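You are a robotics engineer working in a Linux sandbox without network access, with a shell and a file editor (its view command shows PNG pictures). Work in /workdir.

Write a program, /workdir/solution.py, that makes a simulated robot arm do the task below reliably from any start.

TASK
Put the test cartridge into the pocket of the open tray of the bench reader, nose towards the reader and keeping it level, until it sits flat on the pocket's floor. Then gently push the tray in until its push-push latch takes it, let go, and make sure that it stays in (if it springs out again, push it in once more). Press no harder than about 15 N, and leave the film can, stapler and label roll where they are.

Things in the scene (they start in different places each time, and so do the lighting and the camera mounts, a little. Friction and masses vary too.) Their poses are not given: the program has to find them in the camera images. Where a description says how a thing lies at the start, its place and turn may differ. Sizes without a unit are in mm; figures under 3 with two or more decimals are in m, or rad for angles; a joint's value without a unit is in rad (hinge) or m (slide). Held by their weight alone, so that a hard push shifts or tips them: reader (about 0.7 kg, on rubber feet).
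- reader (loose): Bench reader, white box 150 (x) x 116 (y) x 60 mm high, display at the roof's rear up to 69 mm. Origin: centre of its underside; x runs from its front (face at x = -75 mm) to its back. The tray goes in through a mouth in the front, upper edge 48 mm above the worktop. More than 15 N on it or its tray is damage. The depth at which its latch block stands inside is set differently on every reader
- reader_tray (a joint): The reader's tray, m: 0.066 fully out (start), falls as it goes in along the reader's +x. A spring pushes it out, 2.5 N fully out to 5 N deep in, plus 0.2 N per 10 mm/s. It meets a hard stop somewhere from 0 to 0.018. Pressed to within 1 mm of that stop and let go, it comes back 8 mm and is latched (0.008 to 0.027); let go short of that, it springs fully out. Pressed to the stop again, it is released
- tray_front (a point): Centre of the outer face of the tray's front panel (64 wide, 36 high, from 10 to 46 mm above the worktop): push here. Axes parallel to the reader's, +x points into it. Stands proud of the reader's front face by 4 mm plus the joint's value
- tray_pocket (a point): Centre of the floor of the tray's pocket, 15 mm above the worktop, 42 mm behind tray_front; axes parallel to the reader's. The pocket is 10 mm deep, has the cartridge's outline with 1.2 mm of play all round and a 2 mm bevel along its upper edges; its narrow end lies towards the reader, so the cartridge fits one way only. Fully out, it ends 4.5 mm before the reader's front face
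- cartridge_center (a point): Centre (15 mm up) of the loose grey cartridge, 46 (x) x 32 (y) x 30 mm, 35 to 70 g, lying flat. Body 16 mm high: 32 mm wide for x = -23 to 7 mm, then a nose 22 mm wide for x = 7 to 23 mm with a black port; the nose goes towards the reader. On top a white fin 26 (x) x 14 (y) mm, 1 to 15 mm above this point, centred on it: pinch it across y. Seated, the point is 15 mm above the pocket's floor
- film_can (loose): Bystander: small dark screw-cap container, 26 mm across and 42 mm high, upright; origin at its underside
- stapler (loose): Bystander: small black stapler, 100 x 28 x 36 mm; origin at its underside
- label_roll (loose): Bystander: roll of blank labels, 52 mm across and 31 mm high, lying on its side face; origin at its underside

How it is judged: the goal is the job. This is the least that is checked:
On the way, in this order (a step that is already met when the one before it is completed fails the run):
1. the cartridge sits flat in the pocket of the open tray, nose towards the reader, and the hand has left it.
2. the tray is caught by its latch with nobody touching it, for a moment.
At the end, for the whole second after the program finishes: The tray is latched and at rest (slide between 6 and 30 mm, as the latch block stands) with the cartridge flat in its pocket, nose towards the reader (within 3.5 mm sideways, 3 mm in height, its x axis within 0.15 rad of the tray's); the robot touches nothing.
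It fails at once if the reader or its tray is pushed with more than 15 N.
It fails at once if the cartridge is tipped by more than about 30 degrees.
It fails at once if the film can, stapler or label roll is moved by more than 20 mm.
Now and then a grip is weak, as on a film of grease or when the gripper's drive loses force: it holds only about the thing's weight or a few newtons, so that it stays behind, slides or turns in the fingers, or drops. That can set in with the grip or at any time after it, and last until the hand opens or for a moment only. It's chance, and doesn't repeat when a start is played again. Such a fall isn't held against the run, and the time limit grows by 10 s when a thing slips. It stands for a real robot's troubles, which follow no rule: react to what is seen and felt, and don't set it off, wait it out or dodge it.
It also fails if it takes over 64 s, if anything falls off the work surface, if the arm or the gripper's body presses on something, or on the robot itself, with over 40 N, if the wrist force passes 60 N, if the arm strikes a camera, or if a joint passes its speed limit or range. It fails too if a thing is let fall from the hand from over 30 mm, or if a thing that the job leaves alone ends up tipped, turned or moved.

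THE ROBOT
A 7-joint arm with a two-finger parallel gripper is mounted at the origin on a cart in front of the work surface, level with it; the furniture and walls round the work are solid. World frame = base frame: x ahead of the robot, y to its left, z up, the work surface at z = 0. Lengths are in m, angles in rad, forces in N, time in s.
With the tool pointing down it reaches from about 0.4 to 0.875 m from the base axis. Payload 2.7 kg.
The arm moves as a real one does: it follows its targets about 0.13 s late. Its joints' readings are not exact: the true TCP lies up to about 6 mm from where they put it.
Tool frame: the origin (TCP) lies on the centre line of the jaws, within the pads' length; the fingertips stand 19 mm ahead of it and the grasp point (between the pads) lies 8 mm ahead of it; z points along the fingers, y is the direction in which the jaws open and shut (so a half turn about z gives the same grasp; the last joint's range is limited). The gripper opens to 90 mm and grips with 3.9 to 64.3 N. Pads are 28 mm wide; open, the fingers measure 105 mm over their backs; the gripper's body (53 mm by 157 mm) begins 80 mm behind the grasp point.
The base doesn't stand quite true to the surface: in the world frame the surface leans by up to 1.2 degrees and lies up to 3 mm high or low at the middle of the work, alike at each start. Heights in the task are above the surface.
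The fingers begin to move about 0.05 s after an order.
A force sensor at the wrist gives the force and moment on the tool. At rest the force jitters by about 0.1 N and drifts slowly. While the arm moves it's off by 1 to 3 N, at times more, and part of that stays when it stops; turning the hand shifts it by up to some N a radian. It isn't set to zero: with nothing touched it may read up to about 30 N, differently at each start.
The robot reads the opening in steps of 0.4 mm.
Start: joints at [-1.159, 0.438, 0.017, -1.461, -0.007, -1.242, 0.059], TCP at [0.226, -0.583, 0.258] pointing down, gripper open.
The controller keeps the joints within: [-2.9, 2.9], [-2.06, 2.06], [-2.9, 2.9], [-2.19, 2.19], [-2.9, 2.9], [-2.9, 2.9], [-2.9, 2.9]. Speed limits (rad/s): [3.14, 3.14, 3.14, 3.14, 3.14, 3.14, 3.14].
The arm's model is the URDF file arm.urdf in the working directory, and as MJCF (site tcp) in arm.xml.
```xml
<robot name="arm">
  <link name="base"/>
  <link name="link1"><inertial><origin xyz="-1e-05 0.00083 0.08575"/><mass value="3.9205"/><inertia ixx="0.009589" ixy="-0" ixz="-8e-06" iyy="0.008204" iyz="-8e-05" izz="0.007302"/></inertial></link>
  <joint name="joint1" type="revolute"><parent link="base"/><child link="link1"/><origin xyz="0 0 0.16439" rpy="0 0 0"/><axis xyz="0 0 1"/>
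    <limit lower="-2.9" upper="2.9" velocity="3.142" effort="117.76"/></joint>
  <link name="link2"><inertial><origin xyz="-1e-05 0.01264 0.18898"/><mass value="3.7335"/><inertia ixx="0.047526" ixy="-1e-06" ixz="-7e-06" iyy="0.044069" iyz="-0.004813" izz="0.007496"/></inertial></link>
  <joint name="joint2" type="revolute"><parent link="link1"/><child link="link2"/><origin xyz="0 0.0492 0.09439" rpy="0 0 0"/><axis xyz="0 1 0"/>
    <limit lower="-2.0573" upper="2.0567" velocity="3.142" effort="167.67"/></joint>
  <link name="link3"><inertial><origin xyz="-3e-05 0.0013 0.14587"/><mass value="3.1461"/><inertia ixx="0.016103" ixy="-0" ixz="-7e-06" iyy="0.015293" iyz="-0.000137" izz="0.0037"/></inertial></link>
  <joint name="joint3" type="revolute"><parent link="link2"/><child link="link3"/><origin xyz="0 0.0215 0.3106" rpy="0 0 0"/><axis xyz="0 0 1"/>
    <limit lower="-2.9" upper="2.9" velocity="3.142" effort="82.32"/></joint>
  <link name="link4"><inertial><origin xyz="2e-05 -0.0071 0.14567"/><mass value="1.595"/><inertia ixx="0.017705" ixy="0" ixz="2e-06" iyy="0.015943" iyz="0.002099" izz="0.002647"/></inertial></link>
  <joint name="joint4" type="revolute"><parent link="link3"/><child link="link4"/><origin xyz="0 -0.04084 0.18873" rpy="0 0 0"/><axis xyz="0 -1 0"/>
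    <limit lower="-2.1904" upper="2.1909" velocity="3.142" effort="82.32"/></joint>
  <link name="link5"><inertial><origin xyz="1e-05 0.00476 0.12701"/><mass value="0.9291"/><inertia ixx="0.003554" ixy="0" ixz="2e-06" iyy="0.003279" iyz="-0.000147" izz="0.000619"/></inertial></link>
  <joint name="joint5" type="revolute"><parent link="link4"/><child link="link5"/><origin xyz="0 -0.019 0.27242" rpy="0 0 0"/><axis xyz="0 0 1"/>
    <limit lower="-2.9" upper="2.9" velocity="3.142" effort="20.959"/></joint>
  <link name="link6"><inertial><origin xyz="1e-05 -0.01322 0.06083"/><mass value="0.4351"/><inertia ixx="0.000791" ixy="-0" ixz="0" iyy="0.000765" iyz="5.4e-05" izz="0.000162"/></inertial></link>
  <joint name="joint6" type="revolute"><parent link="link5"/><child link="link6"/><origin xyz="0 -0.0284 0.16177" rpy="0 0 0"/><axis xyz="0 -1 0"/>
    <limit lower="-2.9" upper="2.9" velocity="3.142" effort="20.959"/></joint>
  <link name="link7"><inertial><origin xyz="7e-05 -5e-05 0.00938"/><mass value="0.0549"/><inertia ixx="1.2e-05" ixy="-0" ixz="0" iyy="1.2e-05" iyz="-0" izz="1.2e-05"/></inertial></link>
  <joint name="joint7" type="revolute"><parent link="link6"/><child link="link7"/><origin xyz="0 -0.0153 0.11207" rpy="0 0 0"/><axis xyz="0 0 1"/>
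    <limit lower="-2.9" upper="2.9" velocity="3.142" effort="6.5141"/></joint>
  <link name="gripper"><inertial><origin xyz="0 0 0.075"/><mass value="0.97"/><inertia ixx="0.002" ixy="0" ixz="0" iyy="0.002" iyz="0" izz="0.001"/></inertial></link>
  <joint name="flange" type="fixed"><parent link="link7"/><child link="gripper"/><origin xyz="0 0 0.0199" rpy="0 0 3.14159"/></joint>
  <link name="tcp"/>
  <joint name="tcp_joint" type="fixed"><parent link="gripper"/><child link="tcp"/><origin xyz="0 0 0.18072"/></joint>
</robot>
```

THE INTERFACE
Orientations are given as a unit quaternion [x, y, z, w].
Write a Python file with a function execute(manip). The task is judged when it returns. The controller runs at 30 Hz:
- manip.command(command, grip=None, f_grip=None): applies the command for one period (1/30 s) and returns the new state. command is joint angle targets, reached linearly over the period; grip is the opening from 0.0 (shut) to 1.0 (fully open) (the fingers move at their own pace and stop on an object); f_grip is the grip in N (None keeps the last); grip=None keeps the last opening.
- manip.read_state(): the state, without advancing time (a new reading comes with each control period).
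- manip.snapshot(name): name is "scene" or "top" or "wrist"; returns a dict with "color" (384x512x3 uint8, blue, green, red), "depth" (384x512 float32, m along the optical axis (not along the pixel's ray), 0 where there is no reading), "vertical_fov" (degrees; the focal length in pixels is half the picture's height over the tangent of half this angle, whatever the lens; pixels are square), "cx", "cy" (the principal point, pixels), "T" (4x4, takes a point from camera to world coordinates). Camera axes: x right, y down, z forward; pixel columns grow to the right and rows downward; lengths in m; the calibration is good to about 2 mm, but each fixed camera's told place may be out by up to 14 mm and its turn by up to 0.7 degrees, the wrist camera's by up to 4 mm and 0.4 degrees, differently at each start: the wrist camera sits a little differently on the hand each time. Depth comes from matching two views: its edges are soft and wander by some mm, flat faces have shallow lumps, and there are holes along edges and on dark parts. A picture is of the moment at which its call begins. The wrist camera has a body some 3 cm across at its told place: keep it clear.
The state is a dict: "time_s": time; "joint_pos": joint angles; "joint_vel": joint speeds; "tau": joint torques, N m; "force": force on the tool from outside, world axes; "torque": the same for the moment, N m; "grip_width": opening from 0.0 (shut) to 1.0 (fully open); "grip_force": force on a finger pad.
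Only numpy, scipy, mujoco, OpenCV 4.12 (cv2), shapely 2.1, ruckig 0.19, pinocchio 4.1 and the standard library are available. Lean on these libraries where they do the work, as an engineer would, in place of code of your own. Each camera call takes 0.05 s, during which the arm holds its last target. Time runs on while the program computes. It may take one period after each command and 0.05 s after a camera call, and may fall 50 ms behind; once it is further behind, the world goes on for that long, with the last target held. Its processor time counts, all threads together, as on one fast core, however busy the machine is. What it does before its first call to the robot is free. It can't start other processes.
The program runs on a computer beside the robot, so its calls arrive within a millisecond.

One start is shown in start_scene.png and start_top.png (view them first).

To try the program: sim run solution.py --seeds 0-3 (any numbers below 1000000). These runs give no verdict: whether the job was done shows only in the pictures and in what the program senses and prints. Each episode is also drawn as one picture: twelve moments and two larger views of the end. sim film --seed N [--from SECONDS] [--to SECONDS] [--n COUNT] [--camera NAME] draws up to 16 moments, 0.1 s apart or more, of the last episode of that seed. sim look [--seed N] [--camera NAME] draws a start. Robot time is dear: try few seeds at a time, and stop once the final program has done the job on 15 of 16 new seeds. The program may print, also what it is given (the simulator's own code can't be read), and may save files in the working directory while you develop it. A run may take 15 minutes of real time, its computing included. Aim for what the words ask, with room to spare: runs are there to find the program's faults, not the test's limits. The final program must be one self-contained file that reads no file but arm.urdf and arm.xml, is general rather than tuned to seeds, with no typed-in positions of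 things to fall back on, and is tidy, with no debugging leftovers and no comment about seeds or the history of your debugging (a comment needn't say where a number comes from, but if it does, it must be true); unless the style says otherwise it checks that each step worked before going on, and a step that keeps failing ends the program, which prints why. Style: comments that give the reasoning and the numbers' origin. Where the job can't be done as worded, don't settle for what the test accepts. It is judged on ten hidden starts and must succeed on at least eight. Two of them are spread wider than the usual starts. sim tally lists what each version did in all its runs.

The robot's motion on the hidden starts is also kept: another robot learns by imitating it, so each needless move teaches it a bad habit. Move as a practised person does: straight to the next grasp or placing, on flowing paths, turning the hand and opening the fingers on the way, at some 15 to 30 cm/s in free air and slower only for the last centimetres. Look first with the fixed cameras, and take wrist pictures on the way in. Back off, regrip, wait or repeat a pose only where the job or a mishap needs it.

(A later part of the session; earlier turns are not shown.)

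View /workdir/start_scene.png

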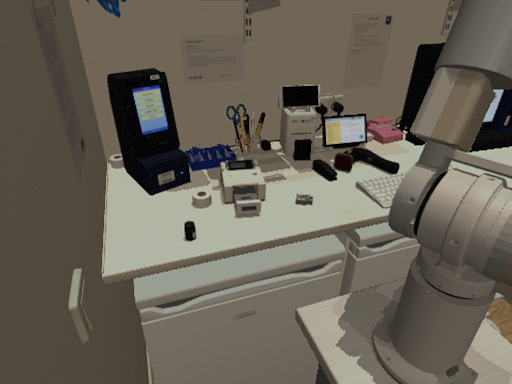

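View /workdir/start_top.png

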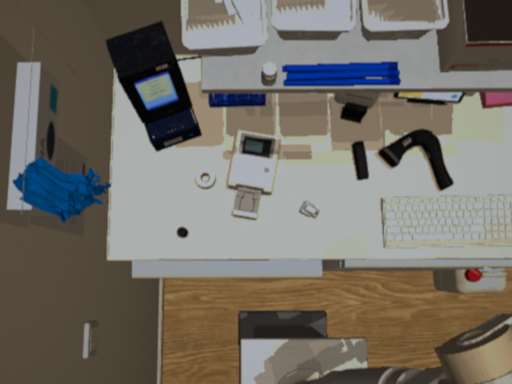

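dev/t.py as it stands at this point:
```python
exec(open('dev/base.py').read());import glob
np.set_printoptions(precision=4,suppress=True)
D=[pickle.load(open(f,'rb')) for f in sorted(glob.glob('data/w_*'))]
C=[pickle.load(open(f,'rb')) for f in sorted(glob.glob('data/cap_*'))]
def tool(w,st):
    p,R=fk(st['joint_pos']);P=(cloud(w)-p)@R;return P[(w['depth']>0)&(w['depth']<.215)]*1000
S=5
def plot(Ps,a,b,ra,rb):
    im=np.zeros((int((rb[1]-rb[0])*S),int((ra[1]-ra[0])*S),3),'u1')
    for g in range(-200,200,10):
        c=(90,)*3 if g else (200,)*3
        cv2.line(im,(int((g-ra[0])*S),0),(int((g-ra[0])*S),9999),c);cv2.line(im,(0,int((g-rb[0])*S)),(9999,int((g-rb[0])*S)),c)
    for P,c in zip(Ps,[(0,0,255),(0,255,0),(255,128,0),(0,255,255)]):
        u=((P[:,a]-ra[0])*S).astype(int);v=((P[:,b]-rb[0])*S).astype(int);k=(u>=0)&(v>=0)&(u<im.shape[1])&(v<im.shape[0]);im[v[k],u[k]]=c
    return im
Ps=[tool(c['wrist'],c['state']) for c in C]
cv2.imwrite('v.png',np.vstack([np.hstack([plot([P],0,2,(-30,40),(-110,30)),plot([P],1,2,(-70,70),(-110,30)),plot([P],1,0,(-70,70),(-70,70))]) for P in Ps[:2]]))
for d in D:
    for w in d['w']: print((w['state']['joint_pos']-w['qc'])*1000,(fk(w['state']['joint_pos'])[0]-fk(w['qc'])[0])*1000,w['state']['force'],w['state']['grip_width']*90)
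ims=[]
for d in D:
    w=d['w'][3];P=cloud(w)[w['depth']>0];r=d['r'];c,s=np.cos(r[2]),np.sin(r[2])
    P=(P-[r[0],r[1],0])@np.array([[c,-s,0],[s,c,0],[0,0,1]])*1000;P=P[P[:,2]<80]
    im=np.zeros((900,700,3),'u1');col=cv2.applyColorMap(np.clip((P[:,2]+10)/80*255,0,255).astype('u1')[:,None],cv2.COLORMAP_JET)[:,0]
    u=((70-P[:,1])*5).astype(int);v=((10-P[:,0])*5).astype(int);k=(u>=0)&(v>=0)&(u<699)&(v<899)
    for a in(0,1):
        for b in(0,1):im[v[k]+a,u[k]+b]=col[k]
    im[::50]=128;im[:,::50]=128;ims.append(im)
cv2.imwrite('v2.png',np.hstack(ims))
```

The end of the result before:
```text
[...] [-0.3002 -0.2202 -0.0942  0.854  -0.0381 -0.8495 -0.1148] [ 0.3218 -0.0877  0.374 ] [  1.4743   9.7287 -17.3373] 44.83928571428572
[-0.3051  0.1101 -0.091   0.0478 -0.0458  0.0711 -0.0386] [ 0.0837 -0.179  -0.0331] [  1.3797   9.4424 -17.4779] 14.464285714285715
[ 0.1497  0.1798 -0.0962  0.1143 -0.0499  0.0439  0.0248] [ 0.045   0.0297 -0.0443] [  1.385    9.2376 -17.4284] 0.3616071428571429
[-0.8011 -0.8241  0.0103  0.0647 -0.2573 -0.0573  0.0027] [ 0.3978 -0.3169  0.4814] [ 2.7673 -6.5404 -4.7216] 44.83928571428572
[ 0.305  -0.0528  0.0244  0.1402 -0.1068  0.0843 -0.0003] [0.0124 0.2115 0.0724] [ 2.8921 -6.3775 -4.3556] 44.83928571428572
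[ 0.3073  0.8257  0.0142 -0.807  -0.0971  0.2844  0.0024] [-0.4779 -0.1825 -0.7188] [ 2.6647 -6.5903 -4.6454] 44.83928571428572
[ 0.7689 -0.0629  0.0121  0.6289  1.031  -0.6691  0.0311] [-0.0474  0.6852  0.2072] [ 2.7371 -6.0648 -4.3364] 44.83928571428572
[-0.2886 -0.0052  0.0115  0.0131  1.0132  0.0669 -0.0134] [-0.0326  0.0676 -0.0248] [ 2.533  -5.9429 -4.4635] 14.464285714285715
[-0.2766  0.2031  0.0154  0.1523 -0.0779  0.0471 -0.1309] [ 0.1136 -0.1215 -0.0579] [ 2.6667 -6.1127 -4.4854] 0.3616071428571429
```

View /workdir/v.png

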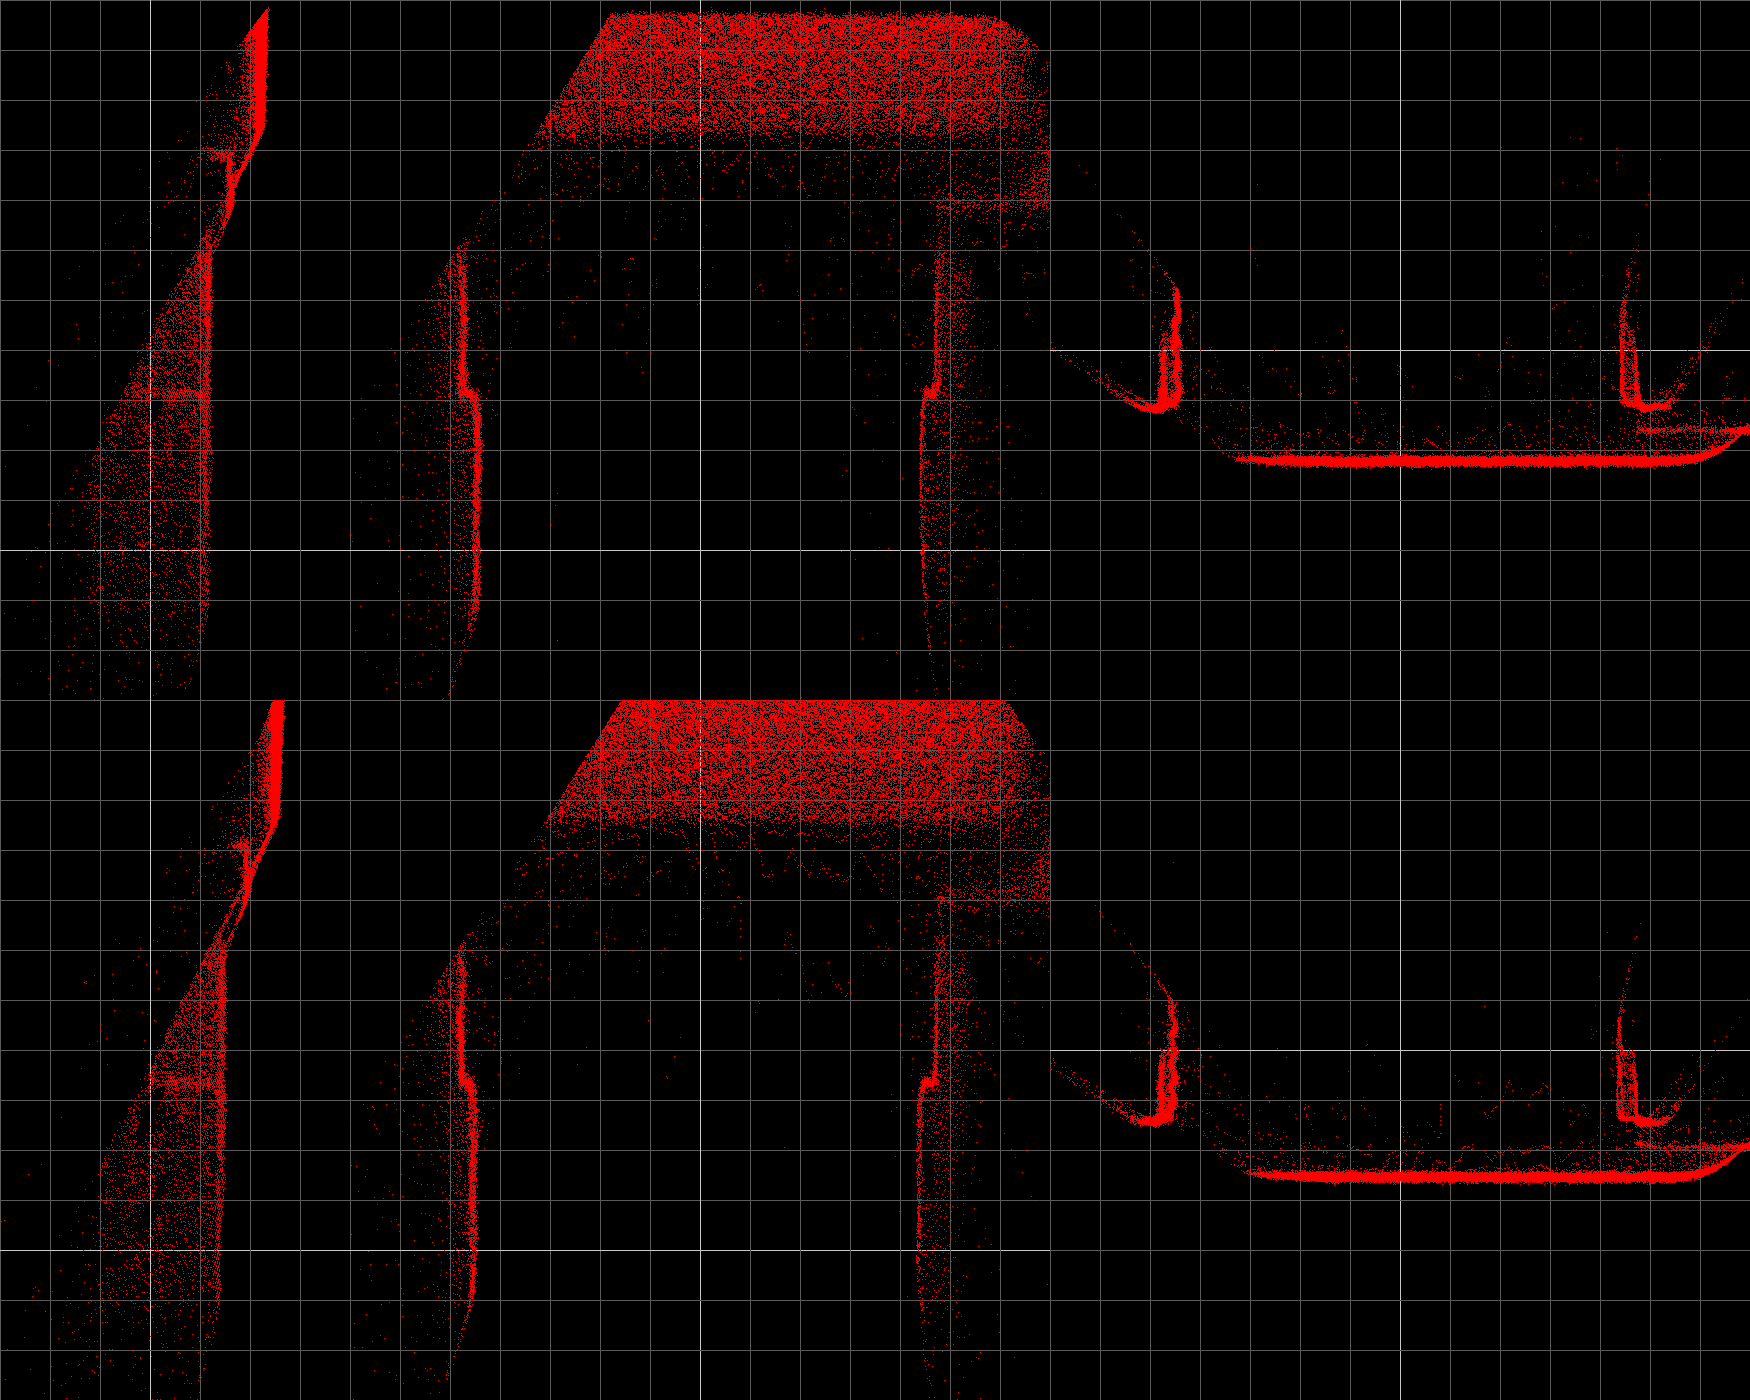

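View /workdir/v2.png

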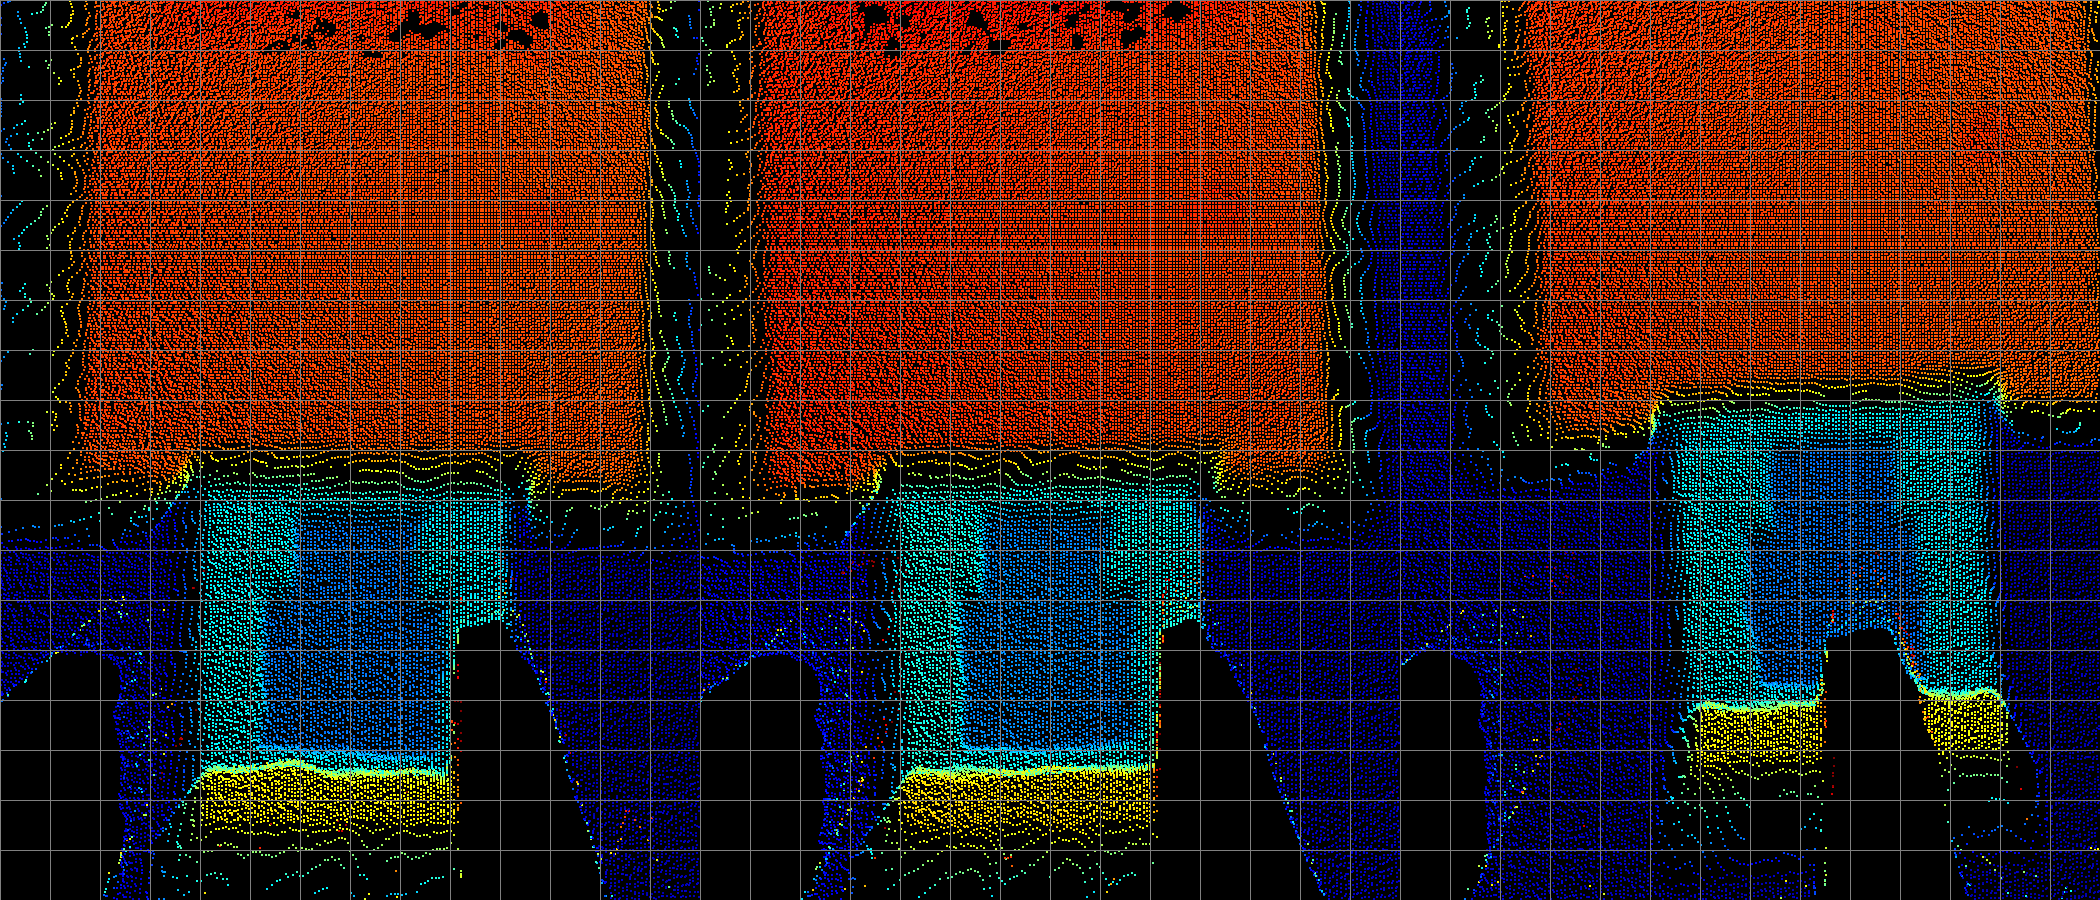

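```bash
cd /workdir; cat > dev/p1.py <<'E'
"""Load the test cartridge into the bench reader's tray and push the tray shut.

The top camera tells roughly where the cartridge and the reader are. On the way
in, shape models are fitted to the wrist camera's depth, which places things
relative to the hand and so cancels most of the arm's own error. The wrist force
tells when the cartridge meets the pocket's floor and the tray its hard stop.

Units are m, rad, N and s; the shape tables are in mm. Poses are 4x4 matrices.
"Given" marks a figure from the task's description, "measured" one that was read
off this robot's own sensors.
"""
import os

import cv2
import mujoco
import numpy as np
import ruckig
import shapely
from scipy import ndimage

MM = 1e-3
DT = 1 / 30


class Failure(Exception):
    """A step could not be done; the text says why."""


# ------------------------------------------------------------------ geometry

def pose(xyz=(0, 0, 0), rotvec=(0, 0, 0)):
    T = np.eye(4)
    T[:3, :3] = cv2.Rodrigues(np.array(rotvec, float))[0]
    T[:3, 3] = xyz
    return T


def shift(x=0.0, y=0.0, z=0.0, yaw=0.0):
    return pose((x, y, z), (0, 0, yaw))


def apply(T, points):
    return points @ T[:3, :3].T + T[:3, 3]


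def relative(frame, T):
    return np.linalg.inv(frame) @ T


def yaw_of(T):
    return np.arctan2(T[1, 0], T[0, 0])


def tilt_of(T):
    return np.arccos(np.clip(T[2, 2], -1, 1))


def wrap(angle):
    return (angle + np.pi) % (2 * np.pi) - np.pi


def upright(normal, xyz=(0, 0, 0)):
    """The frame at xyz that leans the shortest way from the vertical to normal."""
    axis = np.cross((0, 0, 1), normal)
    return pose(xyz, axis / np.sinc(np.arctan2(np.linalg.norm(axis), normal[2]) / np.pi)
                / np.linalg.norm(normal))


def laid_on(plane, T):
    """T set down flat on a plane, keeping its place and turn."""
    local = relative(plane, T)
    return plane @ shift(local[0, 3], local[1, 3], 0, yaw_of(local))


def fit_plane(points, bands):
    """A frame on the plane through the points, leaving out those beyond each band in turn."""
    A = np.c_[points[:, :2], np.ones(len(points))]
    c = np.array([0, 0, np.median(points[:, 2])])
    for band in bands:
        near = abs(A @ c - points[:, 2]) < band
        c = np.linalg.lstsq(A[near], points[near, 2], rcond=None)[0]
    return upright((-c[0], -c[1], 1), (0, 0, c[2]))


# -------------------------------------------------------------- shape models

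class Shape:
    """A thing as seen from above: sample points on its level faces and along its steps.

    faces: (polygon, height, sample spacing). steps: (polyline with the high side on its
    left, upper height, lower height). All in mm.
    """

    def __init__(self, faces, steps):
        points = []
        for polygon, z, spacing in faces:
            inner = polygon.buffer(-2)          # depth is blurred over some 2 mm at a step
            x0, y0, x1, y1 = inner.bounds
            x, y = np.meshgrid(np.linspace(x0 + .1, x1 - .1, int((x1 - x0) / spacing) + 2),
                               np.linspace(y0 + .1, y1 - .1, int((y1 - y0) / spacing) + 2))
            inside = shapely.contains_xy(inner, x, y)
            points.append(np.c_[x[inside], y[inside], np.full(inside.sum(), z)])
        self.points = np.vstack(points) * MM
        rows = []
        for line, upper, lower in steps:
            for a, b in zip(np.array(line[:-1], float), np.array(line[1:], float)):
                length = np.linalg.norm(b - a)
                d = (b - a) / length
                for s in np.arange(2, length - 1.9, 2):
                    rows.append([*(a + s * d) * MM, d[1], -d[0], upper * MM, lower * MM])
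        rows = np.array(rows)
        self.edge, self.normal = rows[:, :2], rows[:, 2:4]
        self.upper, self.lower = rows[:, 4], rows[:, 5]


def ring(polygon, ccw=True):
    return list(shapely.geometry.polygon.orient(polygon, 1 if ccw else -1).exterior.coords)


# The cartridge (given), from the centre of its underside.
OUTLINE = shapely.box(-23, -16, 7, 16).union(shapely.box(7, -11, 23, 11)).simplify(0)
FIN = shapely.box(-13, -7, 13, 7)
BODY_TOP, FIN_TOP, FIN_WIDTH = 16, 30, 14 * MM
CARTRIDGE = Shape([(FIN, FIN_TOP, 3), (OUTLINE - FIN, BODY_TOP, 2.5)],
                  [(ring(FIN), FIN_TOP, BODY_TOP), (ring(OUTLINE), BODY_TOP, 0)])

# The reader with its tray out, from the centre of the pocket's floor. Given, except for
# these, measured: the tray is 60 wide, its panel 14 thick, and the roof's edge over the
# mouth is set back 7 from the front face.
FLOOR, RIM, PANEL_TOP, ROOF = 15, 10, 31, 45    # the worktop is FLOOR below the origin
PANEL_FRONT, FACE, TRAY_TRAVEL = -42, 28, 66
POCKET = OUTLINE.buffer(1.2, join_style="mitre")
TRAY = shapely.box(-28, -30, FACE, 30)
PANEL = shapely.box(PANEL_FRONT, -32, -28, 32)
CASE = shapely.box(FACE, -58, FACE + 150, 58)
CASE_FACES = [(shapely.box(FACE + 9, -55, FACE + 70, 55), ROOF, 10)]
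CASE_STEPS = [([(FACE + 5, -58), (FACE + 70, -58)], ROOF - 1, -FLOOR),
              ([(FACE + 70, 58), (FACE + 5, 58)], ROOF - 1, -FLOOR),
              ([(FACE + 7, 28), (FACE + 7, -28)], ROOF - 1, RIM)]
READER_CASE = Shape(CASE_FACES, CASE_STEPS)
READER = Shape(CASE_FACES + [(POCKET, 0, 4), (TRAY - POCKET, RIM, 4), (PANEL, PANEL_TOP, 5)],
               CASE_STEPS + [(ring(POCKET, ccw=False), RIM - 1, 0),
                             ([(-26, -30), (FACE - 2, -30)], RIM, -FLOOR),
                             ([(FACE - 2, 30), (-26, 30)], RIM, -FLOOR),
                             (ring(PANEL), PANEL_TOP, RIM)])
# For the distant top camera: the whole plan, with a strip of bare worktop round it.
PLAN = shapely.union_all([CASE, TRAY, PANEL])
READER_PLAN = Shape([(CASE, ROOF, 8), (TRAY, RIM - 4, 8), (PANEL, PANEL_TOP - 6, 8),
                     (PLAN.buffer(14) - PLAN, -FLOOR, 7)], CASE_STEPS)


# ------------------------------------------------------------------ pictures

class View:
    """One snapshot; offset (world axes) corrects the camera's told place."""

    def __init__(self, snapshot, offset=(0, 0, 0)):
        self.color = snapshot["color"]
        self.T = shift(*offset) @ snapshot["T"]
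        self.focal = self.color.shape[0] / 2 / np.tan(np.radians(snapshot["vertical_fov"]) / 2)
        self.centre = np.array([snapshot["cx"], snapshot["cy"]])
        # The thin holes along steps are filled from both sides, which keeps the step in place.
        depth = snapshot["depth"]
        weight = cv2.blur((depth > 0).astype(np.float32), (5, 5))
        filled = cv2.blur(depth, (5, 5)) / np.where(weight > 0.3, weight, np.nan)
        self.depth = np.where(depth > 0, depth, filled).astype(np.float32)

    def cloud(self, stride=1):
        """World points of every stride-th pixel; NaN where there is no depth."""
        depth = self.depth[::stride, ::stride]
        v, u = np.indices(depth.shape) * stride
        rays = np.dstack([(u - self.centre[0]) / self.focal, (v - self.centre[1]) / self.focal,
                          np.ones(depth.shape)])
        return apply(self.T, rays * depth[..., None])

    def pixels(self, T, points):
        local = apply(relative(self.T, T), points)
        return local[..., :2] / local[..., 2:] * self.focal + self.centre, local[..., 2]

    def heights(self, T, points):
        """Height, in frame T, of what the camera sees when it looks at each point of T."""
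        uv, expected = self.pixels(T, points)
        seen = ndimage.map_coordinates(self.depth, np.moveaxis(uv[..., ::-1], -1, 0),
                                       order=1, cval=np.nan)
        eye = relative(T, self.T)[2, 3]
        return eye + (points[..., 2] - eye) * seen / expected

    def worktop(self):
        points = self.cloud(8).reshape(-1, 3)
        # 40 mm covers the surface's lean and the worst told camera pose.
        return fit_plane(points[abs(points[:, 2]) < 0.04], (0.012, 0.006, 0.004, 0.003))


def search(view, shape, T, reach, step, turns):
    """Best of a grid of shifts and turns of T, and its mean height misfit (cut off at 10 mm)."""
    grid = np.arange(-reach, reach + step / 2, step)
    shifts = np.array([(x, y, 0) for x in grid for y in grid])
    best = (T, np.inf)
    for turn in turns:
        turned = T @ shift(yaw=turn)
        points = shape.points + shifts[:, None]
        misfit = np.fmin(abs(view.heights(turned, points) - points[..., 2]), 0.01).mean(axis=1)
        if misfit.min() < best[1]:
            best = (turned @ shift(*shifts[misfit.argmin()]), misfit.min())
    return best


def robust_solve(A, b, scale, damping):
    """Least squares with Cauchy weights; damping holds what the data leave open."""
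    x = np.zeros(A.shape[1])
    for spread in (4 * scale, 2 * scale, scale):
        weighted = A.T / (1 + ((A @ x - b) / spread) ** 2)
        x = np.linalg.solve(weighted @ A + np.diag(damping), weighted @ b)
    return x


def step_offsets(view, shape, T, reach):
    """How far outwards of each sample of the shape's steps the depth shows it (NaN: unseen)."""
    eye = relative(T, view.T)[:3, 3]
    facing = ((eye[:2] - shape.edge) * shape.normal).sum(axis=1) > 0
    t = np.linspace(-reach - 3 * MM, reach + 3 * MM, 41)
    xy = shape.edge[:, None] + t[:, None] * shape.normal[:, None]
    z = view.heights(T, np.dstack([xy, np.repeat(shape.upper[:, None], len(t), 1)]))
    # A step is where the height, level with the upper face 2.5 mm before, falls fastest.
    k = int(round(2.5 * MM / (t[1] - t[0])))
    before, after = z[:, :-2 * k], z[:, 2 * k:]
    fall = z[:, k - 1:-k - 1] - z[:, k + 1:len(t) - k + 1]
    usable = (abs(before - shape.upper[:, None]) < 3.5 * MM) & (before - after > 4 * MM)
    i = np.where(usable, np.nan_to_num(fall), 0).argmax(axis=1)
    rows = np.arange(len(i))
    high, low = before[rows, i], np.minimum(after[rows, i], before[rows, i] - MM)
    # The blur is symmetric, so the area under the profile places the half-way crossing.
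    window = z[rows[:, None], i[:, None] + np.arange(2 * k + 1)]
    share = np.clip((window - low[:, None]) / (high - low)[:, None], 0, 1)
    crossing = t[i] + (share.sum(axis=1) - 0.5) * (t[1] - t[0])
    # That ray grazes the upper edge of a wall that faces away, but meets one that faces
    # the camera half-way down.
    level = np.where(facing, np.maximum((high + low) / 2, shape.lower), shape.upper)
    eye_out = ((eye[:2] - shape.edge) * shape.normal).sum(axis=1)
    offset = eye_out + (crossing - eye_out) * (eye[2] - level) / (eye[2] - shape.upper)
    return np.where(usable[rows, i], offset, np.nan)


def fit(view, shape, T):
    """Refine a pose that is good to some 5 mm: faces give height and lean, steps place and turn.

    Also returns the share of the faces' points that agree with the depth within 2 mm.
    """
    x, y, z = shape.points.T
    face_rows = np.c_[np.ones(len(x)), y, -x]
    edge_rows = np.c_[shape.normal, shape.edge[:, 0] * shape.normal[:, 1]
                      - shape.edge[:, 1] * shape.normal[:, 0]]
    damping = (0.3, 1e-4, 1e-4), (0.3, 0.3, 1e-4)
    for reach in (6 * MM, 4 * MM, 2.5 * MM, 2 * MM):
        misfit = view.heights(T, shape.points) - z
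        seen = abs(misfit) < reach + MM
        dz, roll, pitch = robust_solve(face_rows[seen], misfit[seen], 0.5 * MM, damping[0])
        T = T @ pose((0, 0, dz), (roll, pitch, 0))
        offset = step_offsets(view, shape, T, reach)
        seen = np.isfinite(offset)
        dx, dy, turn = robust_solve(edge_rows[seen], offset[seen], 0.8 * MM, damping[1])
        T = T @ shift(dx, dy, 0, turn)
    return T, np.mean(abs(view.heights(T, shape.points) - z) < 2 * MM)


# ---------------------------------------------------------------- top camera

def survey_reader(view, worktop, cloud, height):
    """The pocket's rough pose: the roof-high patch that best matches the reader's plan."""
    pixel_area = (view.T[2, 3] / view.focal) ** 2
    count, labels, stats, _ = cv2.connectedComponentsWithStats(
        ((height > 0.047) & (height < 0.08)).astype(np.uint8))
    best = (None, 6 * MM)
    for i in range(1, count):
        if not 0.5 < stats[i, cv2.CC_STAT_AREA] * pixel_area / (CASE.area * MM ** 2) < 1.8:
            continue
        centre, _, angle = cv2.minAreaRect(cloud[labels == i][:, :2].astype(np.float32))
        for quarter in range(4):
            middle = laid_on(worktop, shift(*centre, 0, np.radians(angle + 90 * quarter)))
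            guess = middle @ shift(-CASE.centroid.x * MM, 0, FLOOR * MM)
            best = min(best, search(view, READER_PLAN, guess, 8 * MM, 4 * MM, (-.05, 0, .05)),
                       key=lambda found: found[1])
    if best[0] is None:
        raise Failure("the top camera shows no reader with an open tray")
    return search(view, READER_PLAN, best[0], 4.5 * MM, 1.5 * MM, np.linspace(-.04, .04, 5))[0]


def cartridge_sketch(view, T, corner, size):
    """How the cartridge at T would look in a patch of the picture, as log brightness.

    The shades, relative to the worktop, and the places of the black port and the four
    white dots are measured.
    """
    fine = 4
    canvas = np.ones((size * fine, size * fine), np.float32)
    layers = [(OUTLINE, z, 0.35) for z in (0, 8)] + [(OUTLINE, BODY_TOP, 0.5)]
    layers += [(shapely.Point(x, y).buffer(r, 2), BODY_TOP, shade) for x, y, r, shade in
               ((18, 0, 3, .1), (-14, 11, 3.5, .9), (-14, -11, 3.5, .9),
                (-4, 11, 2.5, .9), (-4, -11, 2.5, .9))]
    layers += [(FIN, 23, 0.6), (FIN, FIN_TOP, 1.0)]
    for polygon, z, shade in layers:
        xy = shapely.get_coordinates(polygon)
        uv, _ = view.pixels(T, np.c_[xy, np.full(len(xy), z)] * MM)
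        cv2.fillPoly(canvas, [np.round(((uv - corner + .5) * fine - .5) * 16).astype(np.int32)],
                     shade, shift=4)
    sketch = cv2.resize(canvas, (size, size), interpolation=cv2.INTER_AREA)
    return np.log(cv2.GaussianBlur(sketch, (0, 0), 0.7))


def survey_cartridge(view, worktop, cloud, height):
    """Rough poses of the small bumps on the worktop that look like the cartridge, best first.

    From this far the depth only shows a bump; the colour picture tells it from the film
    can and the roll, and shows where the nose is.
    """
    smooth = cv2.GaussianBlur(np.nan_to_num(height).astype(np.float32), (0, 0), 2.5)
    peaks = (smooth == cv2.dilate(smooth, np.ones((11, 11)))) & (smooth > 0.011) & (smooth < 0.036)
    radius = np.hypot(cloud[..., 0], cloud[..., 1])
    peaks &= (radius > 0.33) & (radius < 0.875)     # the arm's reach
    shade = np.log(view.color.mean(axis=2, dtype=np.float32) + 5)
    around = np.array([(np.cos(a), np.sin(a), 0) for a in np.arange(16) * np.pi / 8]) * 0.037
    size, slack = 24, 4                             # pixels; the cartridge is some 18 long
    found = []
    for v, u in np.argwhere(peaks):
        spot = laid_on(worktop, shift(*cloud[v, u]))
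        corner = np.array([u, v]) - size // 2
        patch = shade[max(corner[1] - slack, 0):corner[1] + size + slack,
                      max(corner[0] - slack, 0):corner[0] + size + slack]
        free = np.mean(view.heights(spot, around) < 0.008)
        if free < 0.6 or patch.shape != (size + 2 * slack,) * 2:
            continue
        best = (-1,)
        for turn in np.arange(36) * np.pi / 18:
            sketch = cartridge_sketch(view, spot @ shift(yaw=turn), corner, size)
            _, score, _, place = cv2.minMaxLoc(cv2.matchTemplate(patch, sketch, cv2.TM_CCOEFF_NORMED))
            best = max(best, (score, turn, place))
        score, turn, place = best
        moved = view.T[:3, :2] @ (np.array(place) - slack) * view.depth[v, u] / view.focal
        found.append((score, laid_on(worktop, shift(*moved) @ spot @ shift(yaw=turn))))
    return sorted(found, key=lambda item: -item[0])


# -------------------------------------------------------------- wrist camera

def find_cartridge(view):
    """The cartridge's pose wherever it lies fin up in a wrist picture, or None."""
    worktop = view.worktop()
    cloud = view.cloud(2)
    height = apply(np.linalg.inv(worktop), cloud)[..., 2].astype(np.float32)
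    pitch = 2 * view.depth[::2, ::2] / view.focal
    slope = np.hypot(cv2.Sobel(height, -1, 1, 0), cv2.Sobel(height, -1, 0, 1)) / 8 / pitch
    # The fin's top is a small flat patch, anywhere from the worktop up to the reader's roof.
    count, labels, stats, _ = cv2.connectedComponentsWithStats(
        ((slope < 0.8) & (height > 0.022) & (height < 0.105)).astype(np.uint8), connectivity=4)
    best = (None, 0.55)
    for i in np.flatnonzero((stats[:, cv2.CC_STAT_AREA] > 30) & (stats[:, cv2.CC_STAT_AREA] < 600)):
        patch = labels == i
        if not 0.25 < (pitch[patch] ** 2).sum() / (FIN.area * MM ** 2) < 1.2:
            continue
        points = cloud[patch]
        _, spread, axes = np.linalg.svd(points - points.mean(axis=0), full_matrices=False)
        if spread[0] / np.sqrt(len(points)) > 0.009:    # an even 26 mm strip gives 7.5 mm
            continue
        top = upright(axes[2] * np.sign(axes[2, 2]), points.mean(axis=0))
        guess = top @ shift(z=-FIN_TOP * MM, yaw=np.arctan2(axes[0, 1], axes[0, 0]))
        guess, _ = search(view, CARTRIDGE, guess, 4 * MM, 2 * MM, np.arange(4) * np.pi / 2)
        best = max(best, fit(view, CARTRIDGE, guess), key=lambda found: found[1])
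    return best


def camera_error(view, tool):
    """The wrist camera's misplacement in the tool's frame, from its view of the open fingers.

    The pads' faces stand 45 mm to each side and the fingers' front edges 14 mm ahead
    (given). Each pad ends in a 2.6 mm ledge, 32 mm behind the TCP (measured).
    """
    x, y, z = apply(np.linalg.inv(tool), view.cloud()[view.depth < 0.2]).T / MM
    fingers = (z > -55) & (z < 0) & (abs(abs(y) - 48) < 12)
    x, y, z = x[fingers], y[fingers], z[fingers]
    pad = (z > -24) & (abs(x) < 7)
    left, right = np.median(y[pad & (y < 0)]), np.median(y[pad & (y > 0)])
    outside = np.where(y < 0, left - y, y - right)
    front = np.median(x[(outside > 4) & (outside < 8) & (x > 6)])
    ledge = np.median(z[(abs(outside - 1.3) < 0.5) & (x < front - 3) & (abs(z + 32) < 8)])
    return np.array([front - 14, (left + right) / 2, ledge + 32]) * MM, right-left
E
cat > dev/t.py <<'E'
exec(open('dev/base.py').read());exec(open('dev/p1.py').read());import glob
np.set_printoptions(precision=2,suppress=True,linewidth=160)
D=[pickle.load(open(f,'rb')) for f in sorted(glob.glob('data/w_*'))]
C=[pickle.load(open(f,'rb')) for f in sorted(glob.glob('data/cap_*'))]
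def d6(T): return np.r_[T[:3,3]*1000,np.degrees([yaw_of(T),T[0,2],T[1,2]])]
def toolT(st):
    T=np.eye(4);T[:3,3],T[:3,:3]=fk(st['joint_pos']);return T
for c in C:
    e,w=camera_error(View(c['wrist']),toolT(c['state']));print(e*1000,w)
for d in C+D:
    t=time.process_time()
    v=View(d['top']);wt=v.worktop();cl=v.cloud();h=apply(np.linalg.inv(wt),cl)[...,2]
    r=survey_reader(v,wt,cl,h);t1=time.process_time();cs=survey_cartridge(v,wt,cl,h)
    print('top',d6(r),t1-t,time.process_time()-t1);[print('    ',round(s,2),d6(T)) for s,T in cs]
    if 'w' in d:
        for w in d['w'][:3]:
            t=time.process_time();T,s=find_cartridge(View(w));print('  cart',T is not None and d6(T),s,time.process_time()-t)
        for w in d['w'][3:]:
            t=time.process_time();v=View(w);g=laid_on(v.worktop(),r)@shift(z=.015);g,m_=search(v,READER,g,.024,.004,[0]);T,s=fit(v,READER,g);print('  tray',d6(T),s,time.process_time()-t, d6(v.worktop())[4:],relative(v.worktop(),T)[2,3]*1000)
        v=View(d['w'][3]);T,s=fit(v,READER,T);o=step_offsets(v,READER,T,.002)*1000
        key=np.round(np.c_[READER.normal,(READER.edge*READER.normal).sum(1)*1000,READER.upper*1000],1)
        for k in np.unique(key,axis=0):
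            mk=(key==k).all(1);print('      ',k,np.isfinite(o[mk]).sum(),mk.sum(),np.round(np.nanmedian(o[mk]),2))
E
OMP_NUM_THREADS=1 python3 -W ignore dev/t.py
```

```text
[-2.47 -0.17  0.79] 88.97763469763122
[ 0.45 -0.74 -1.38] 89.12324909288527
[-1.6  -3.47  0.13] 90.65016349843489
[-2.04  0.42 -0.88] 89.91355880088773
top [535.44 104.12  24.24  -6.3   -0.35  -0.87] 0.06913619999999998 0.5096666610000002
     0.92 [ 554.05 -100.3     6.25  -60.     -0.35   -0.87]
     0.68 [ 671.7  -139.66    6.36   39.99   -0.35   -0.87]
     0.6 [ 611.07  293.43   12.57 -110.     -0.35   -0.87]
     0.58 [597.26 259.87  11.97  60.    -0.35  -0.87]
     0.56 [ 632.91 -166.06    5.73 -150.01   -0.35   -0.87]
     0.44 [ 420.09 -219.07    3.64    9.99   -0.35   -0.87]
top [498.3   -6.06  13.1    3.72   0.07  -0.37] 0.3072426739999998 0.48562359599999994
     0.95 [ 452.06 -114.11   -2.55   60.      0.07   -0.37]
     0.71 [ 656.76 -141.71   -2.96   10.      0.07   -0.37]
     0.63 [ 559.76 -388.43   -4.44   20.      0.07   -0.37]
     0.55 [ 465.93  266.07   -0.11 -140.      0.07   -0.37]
     0.48 [633.15 246.81  -0.43 170.     0.07  -0.37]
     0.23 [470.84  12.39  -1.75 160.     0.07  -0.37]
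top [518.06 126.16   5.92  18.11   0.11  -1.11] 0.06695200000000012 0.39535336299999946
     0.74 [ 542.52 -120.94  -13.91  150.01    0.11   -1.11]
     0.51 [ 458.76  321.78   -5.19 -180.      0.11   -1.11]
     0.49 [ 526.95   -3.22  -11.6  -150.      0.11   -1.11]
     0.41 [594.38 289.97  -6.06 140.01   0.11  -1.11]
     0.22 [ 404.5  -381.5   -18.7  -180.      0.11   -1.11]
top [443.82 132.53  22.52 -18.86  -0.03  -0.81] 0.05367965599999991 0.8658898260000001
     0.96 [528.92 -86.43   4.46  90.    -0.03  -0.81]
     0.71 [ 648.71 -107.85    4.23   20.     -0.03   -0.81]
     0.65 [ 562.01 -377.5     0.35   20.     -0.03   -0.81]
     0.63 [ 628.35  254.57    9.37 -160.     -0.03   -0.81]
     0.56 [ 555.66  313.61   10.16 -130.     -0.03   -0.81]
     0.54 [599.78 233.88   9.06  50.    -0.03  -0.81]
     0.51 [ 599.11 -121.78    4.   -170.     -0.03   -0.81]
     0.46 [597.5  239.13   9.13  40.    -0.03  -0.81]
     0.44 [ 413.99 -222.24    2.46  170.     -0.03   -0.81]
     0.17 [428.66 151.78   7.79 160.    -0.03  -0.81]
top [534.95 101.49  24.36  -9.65  -0.42  -0.86] 0.0633635969999995 0.5230419780000002
     0.93 [553.38 -99.61   6.46 -60.    -0.42  -0.86]
     0.68 [ 671.35 -139.36    6.72   39.99   -0.42   -0.86]
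     0.64 [ 569.93 -372.04    2.48   19.99   -0.42   -0.86]
     0.58 [ 611.28  293.53   12.81 -110.     -0.42   -0.86]
     0.58 [597.03 259.73  12.19  60.    -0.42  -0.86]
     0.57 [ 503.11  357.79   12.98 -140.01   -0.42   -0.86]
  cart [542.9  -98.44  -7.5  -58.22  -0.95  -1.01] 0.7843137254901961 0.02468244900000016
  cart [542.89 -98.84  -7.77 -59.83  -0.54  -0.81] 0.7712418300653595 0.01693468900000017
  cart [542.67 -98.57  -7.5  -58.45  -0.46  -0.6 ] 0.7908496732026143 0.019624325000000553
  tray [513.13 103.29   9.85 -12.23   0.03  -0.64] 0.8397626112759644 0.023999251999999416 [-0.03 -0.82] 14.125783192375486
  tray [512.68 102.54   9.76 -11.4    0.15  -0.85] 0.5816023738872403 0.021431108999999893 [-0.05 -0.81] 14.224449831437447
  tray [512.7  102.52   9.73 -11.93  -0.    -0.9 ] 0.798219584569733 0.024093394999999518 [-0.05 -0.8 ] 14.157075669840813
       [ -1.  -0. -35.  44.] 27 27 -0.13
       [ -1.   -0.  -24.2   9. ] 11 11 0.31
       [-1.  -0.  -8.2  9. ] 2 2 1.66
       [-1. -0. 42. 31.] 26 31 -1.0
       [  0.   -1.  -17.2   9. ] 15 15 -0.44
       [  0.   -1.  -12.2   9. ] 7 7 0.08
       [ 0. -1. 30. 10.] 12 25 1.2
       [ 0. -1. 32. 31.] 0 6 nan
       [ 0. -1. 58. 44.] 31 31 -0.96
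       [  0.    1.  -17.2   9. ] 15 15 -0.66
       [  0.    1.  -12.2   9. ] 7 7 -0.46
       [ 0.  1. 30. 10.] 25 25 0.87
       [ 0.  1. 32. 31.] 5 6 -1.52
       [ 0.  1. 58. 44.] 30 31 -1.24
       [  1.  -0. -28.  31.] 24 31 -0.65
       [  1.   -0.  -24.2   9. ] 16 16 -0.76
top [448.94 136.78  23.28 -14.02   0.1   -0.8 ] 0.0625968419999996 0.5302820580000001
     0.97 [529.94 -87.31   5.02  90.     0.1   -0.8 ]
     0.68 [ 645.13 -107.09    4.54   30.      0.1    -0.8 ]
     0.61 [ 623.05  262.25    9.71 -130.      0.1    -0.8 ]
     0.57 [ 557.53  313.18   10.54 -140.      0.1    -0.8 ]
     0.47 [ 401.53 -223.09    3.36   20.      0.1    -0.8 ]
     0.39 [593.91 241.33   9.47  20.     0.1   -0.8 ]
  cart [523.86 -83.66  -6.36  88.69  -0.54  -1.27] 0.8300653594771242 0.02406600099999956
  cart [523.65 -84.28  -6.41  89.06  -1.    -0.71] 0.8496732026143791 0.03458269000000058
  cart [523.67 -83.76  -6.3   88.48  -0.46  -1.13] 0.8496732026143791 0.02138307099999981
  tray [436.39 135.72  11.22 -13.83  -0.19  -1.25] 0.8783382789317508 0.02538010700000015 [-0.09 -1.3 ] 14.207608296968626
  tray [436.04 134.79  11.27 -13.37  -0.19  -1.31] 0.5667655786350149 0.023912580000000183 [-0.11 -1.26] 14.313235462362943
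  tray [436.11 135.2   11.3  -13.9   -0.04  -1.25] 0.7774480712166172 0.019626104999999505 [-0.09 -1.27] 14.322258391941043
       [ -1.  -0. -35.  44.] 27 27 -0.32
       [ -1.   -0.  -24.2   9. ] 11 11 -0.2
       [-1.  -0.  -8.2  9. ] 2 2 1.1
       [-1. -0. 42. 31.] 26 31 -0.61
       [  0.   -1.  -17.2   9. ] 15 15 -0.26
       [  0.   -1.  -12.2   9. ] 7 7 -0.4
       [ 0. -1. 30. 10.] 13 25 1.05
       [ 0. -1. 32. 31.] 0 6 nan
       [ 0. -1. 58. 44.] 31 31 -0.96
       [  0.    1.  -17.2   9. ] 15 15 -0.14
       [  0.    1.  -12.2   9. ] 7 7 -0.85
       [ 0.  1. 30. 10.] 25 25 0.45
       [ 0.  1. 32. 31.] 5 6 -0.6
       [ 0.  1. 58. 44.] 31 31 -1.0
       [  1.  -0. -28.  31.] 26 31 -0.8
       [  1.   -0.  -24.2   9. ] 16 16 -0.15
top [516.6  127.84   6.13  10.86   0.09  -0.99] 0.07104020899999952 0.58971938
     0.77 [ 540.41 -121.49  -13.22  150.      0.09   -0.99]
     0.62 [ 550.05 -358.75  -17.34   20.      0.09   -0.99]
     0.53 [ 458.63  323.96   -5.39 -160.      0.09   -0.99]
     0.53 [582.55  27.87 -10.71   0.     0.09  -0.99]
     0.46 [ 535.69    0.93  -11.1  -150.      0.09   -0.99]
     0.45 [595.83 296.88  -6.08 160.     0.09  -0.99]
     0.23 [ 404.73 -380.15  -17.47 -180.      0.09   -0.99]
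  cart False 0.55 0.028572102000000044
  cart False 0.55 0.026703315999999866
  cart False 0.55 0.036732165000000094
  tray [524.23 120.76   9.49  12.96   0.08  -1.14] 0.8635014836795252 0.0212712530000001 [ 0.04 -1.04] 14.403599100485026
  tray [523.77 120.29   9.55  12.97  -0.07  -1.03] 0.798219584569733 0.02007722400000045 [ 0.05 -1.03] 14.30319710584078
  tray [524.11 120.54   9.6   12.77  -0.07  -1.07] 0.887240356083086 0.02026793500000057 [ 0.02 -1.01] 14.332754058061056
       [ -1.  -0. -35.  44.] 27 27 -0.26
       [ -1.   -0.  -24.2   9. ] 11 11 0.11
       [-1.  -0.  -8.2  9. ] 2 2 1.05
       [-1. -0. 42. 31.] 20 31 -0.64
       [  0.   -1.  -17.2   9. ] 15 15 -0.34
       [  0.   -1.  -12.2   9. ] 7 7 0.19
       [ 0. -1. 30. 10.] 25 25 0.78
       [ 0. -1. 32. 31.] 5 6 0.47
       [ 0. -1. 58. 44.] 31 31 -0.81
       [  0.    1.  -17.2   9. ] 15 15 0.27
       [  0.    1.  -12.2   9. ] 7 7 -0.87
       [ 0.  1. 30. 10.] 25 25 1.41
       [ 0.  1. 32. 31.] 6 6 -0.44
       [ 0.  1. 58. 44.] 31 31 -0.72
       [  1.  -0. -28.  31.] 20 31 -0.59
       [  1.   -0.  -24.2   9. ] 7 16 -0.65
```

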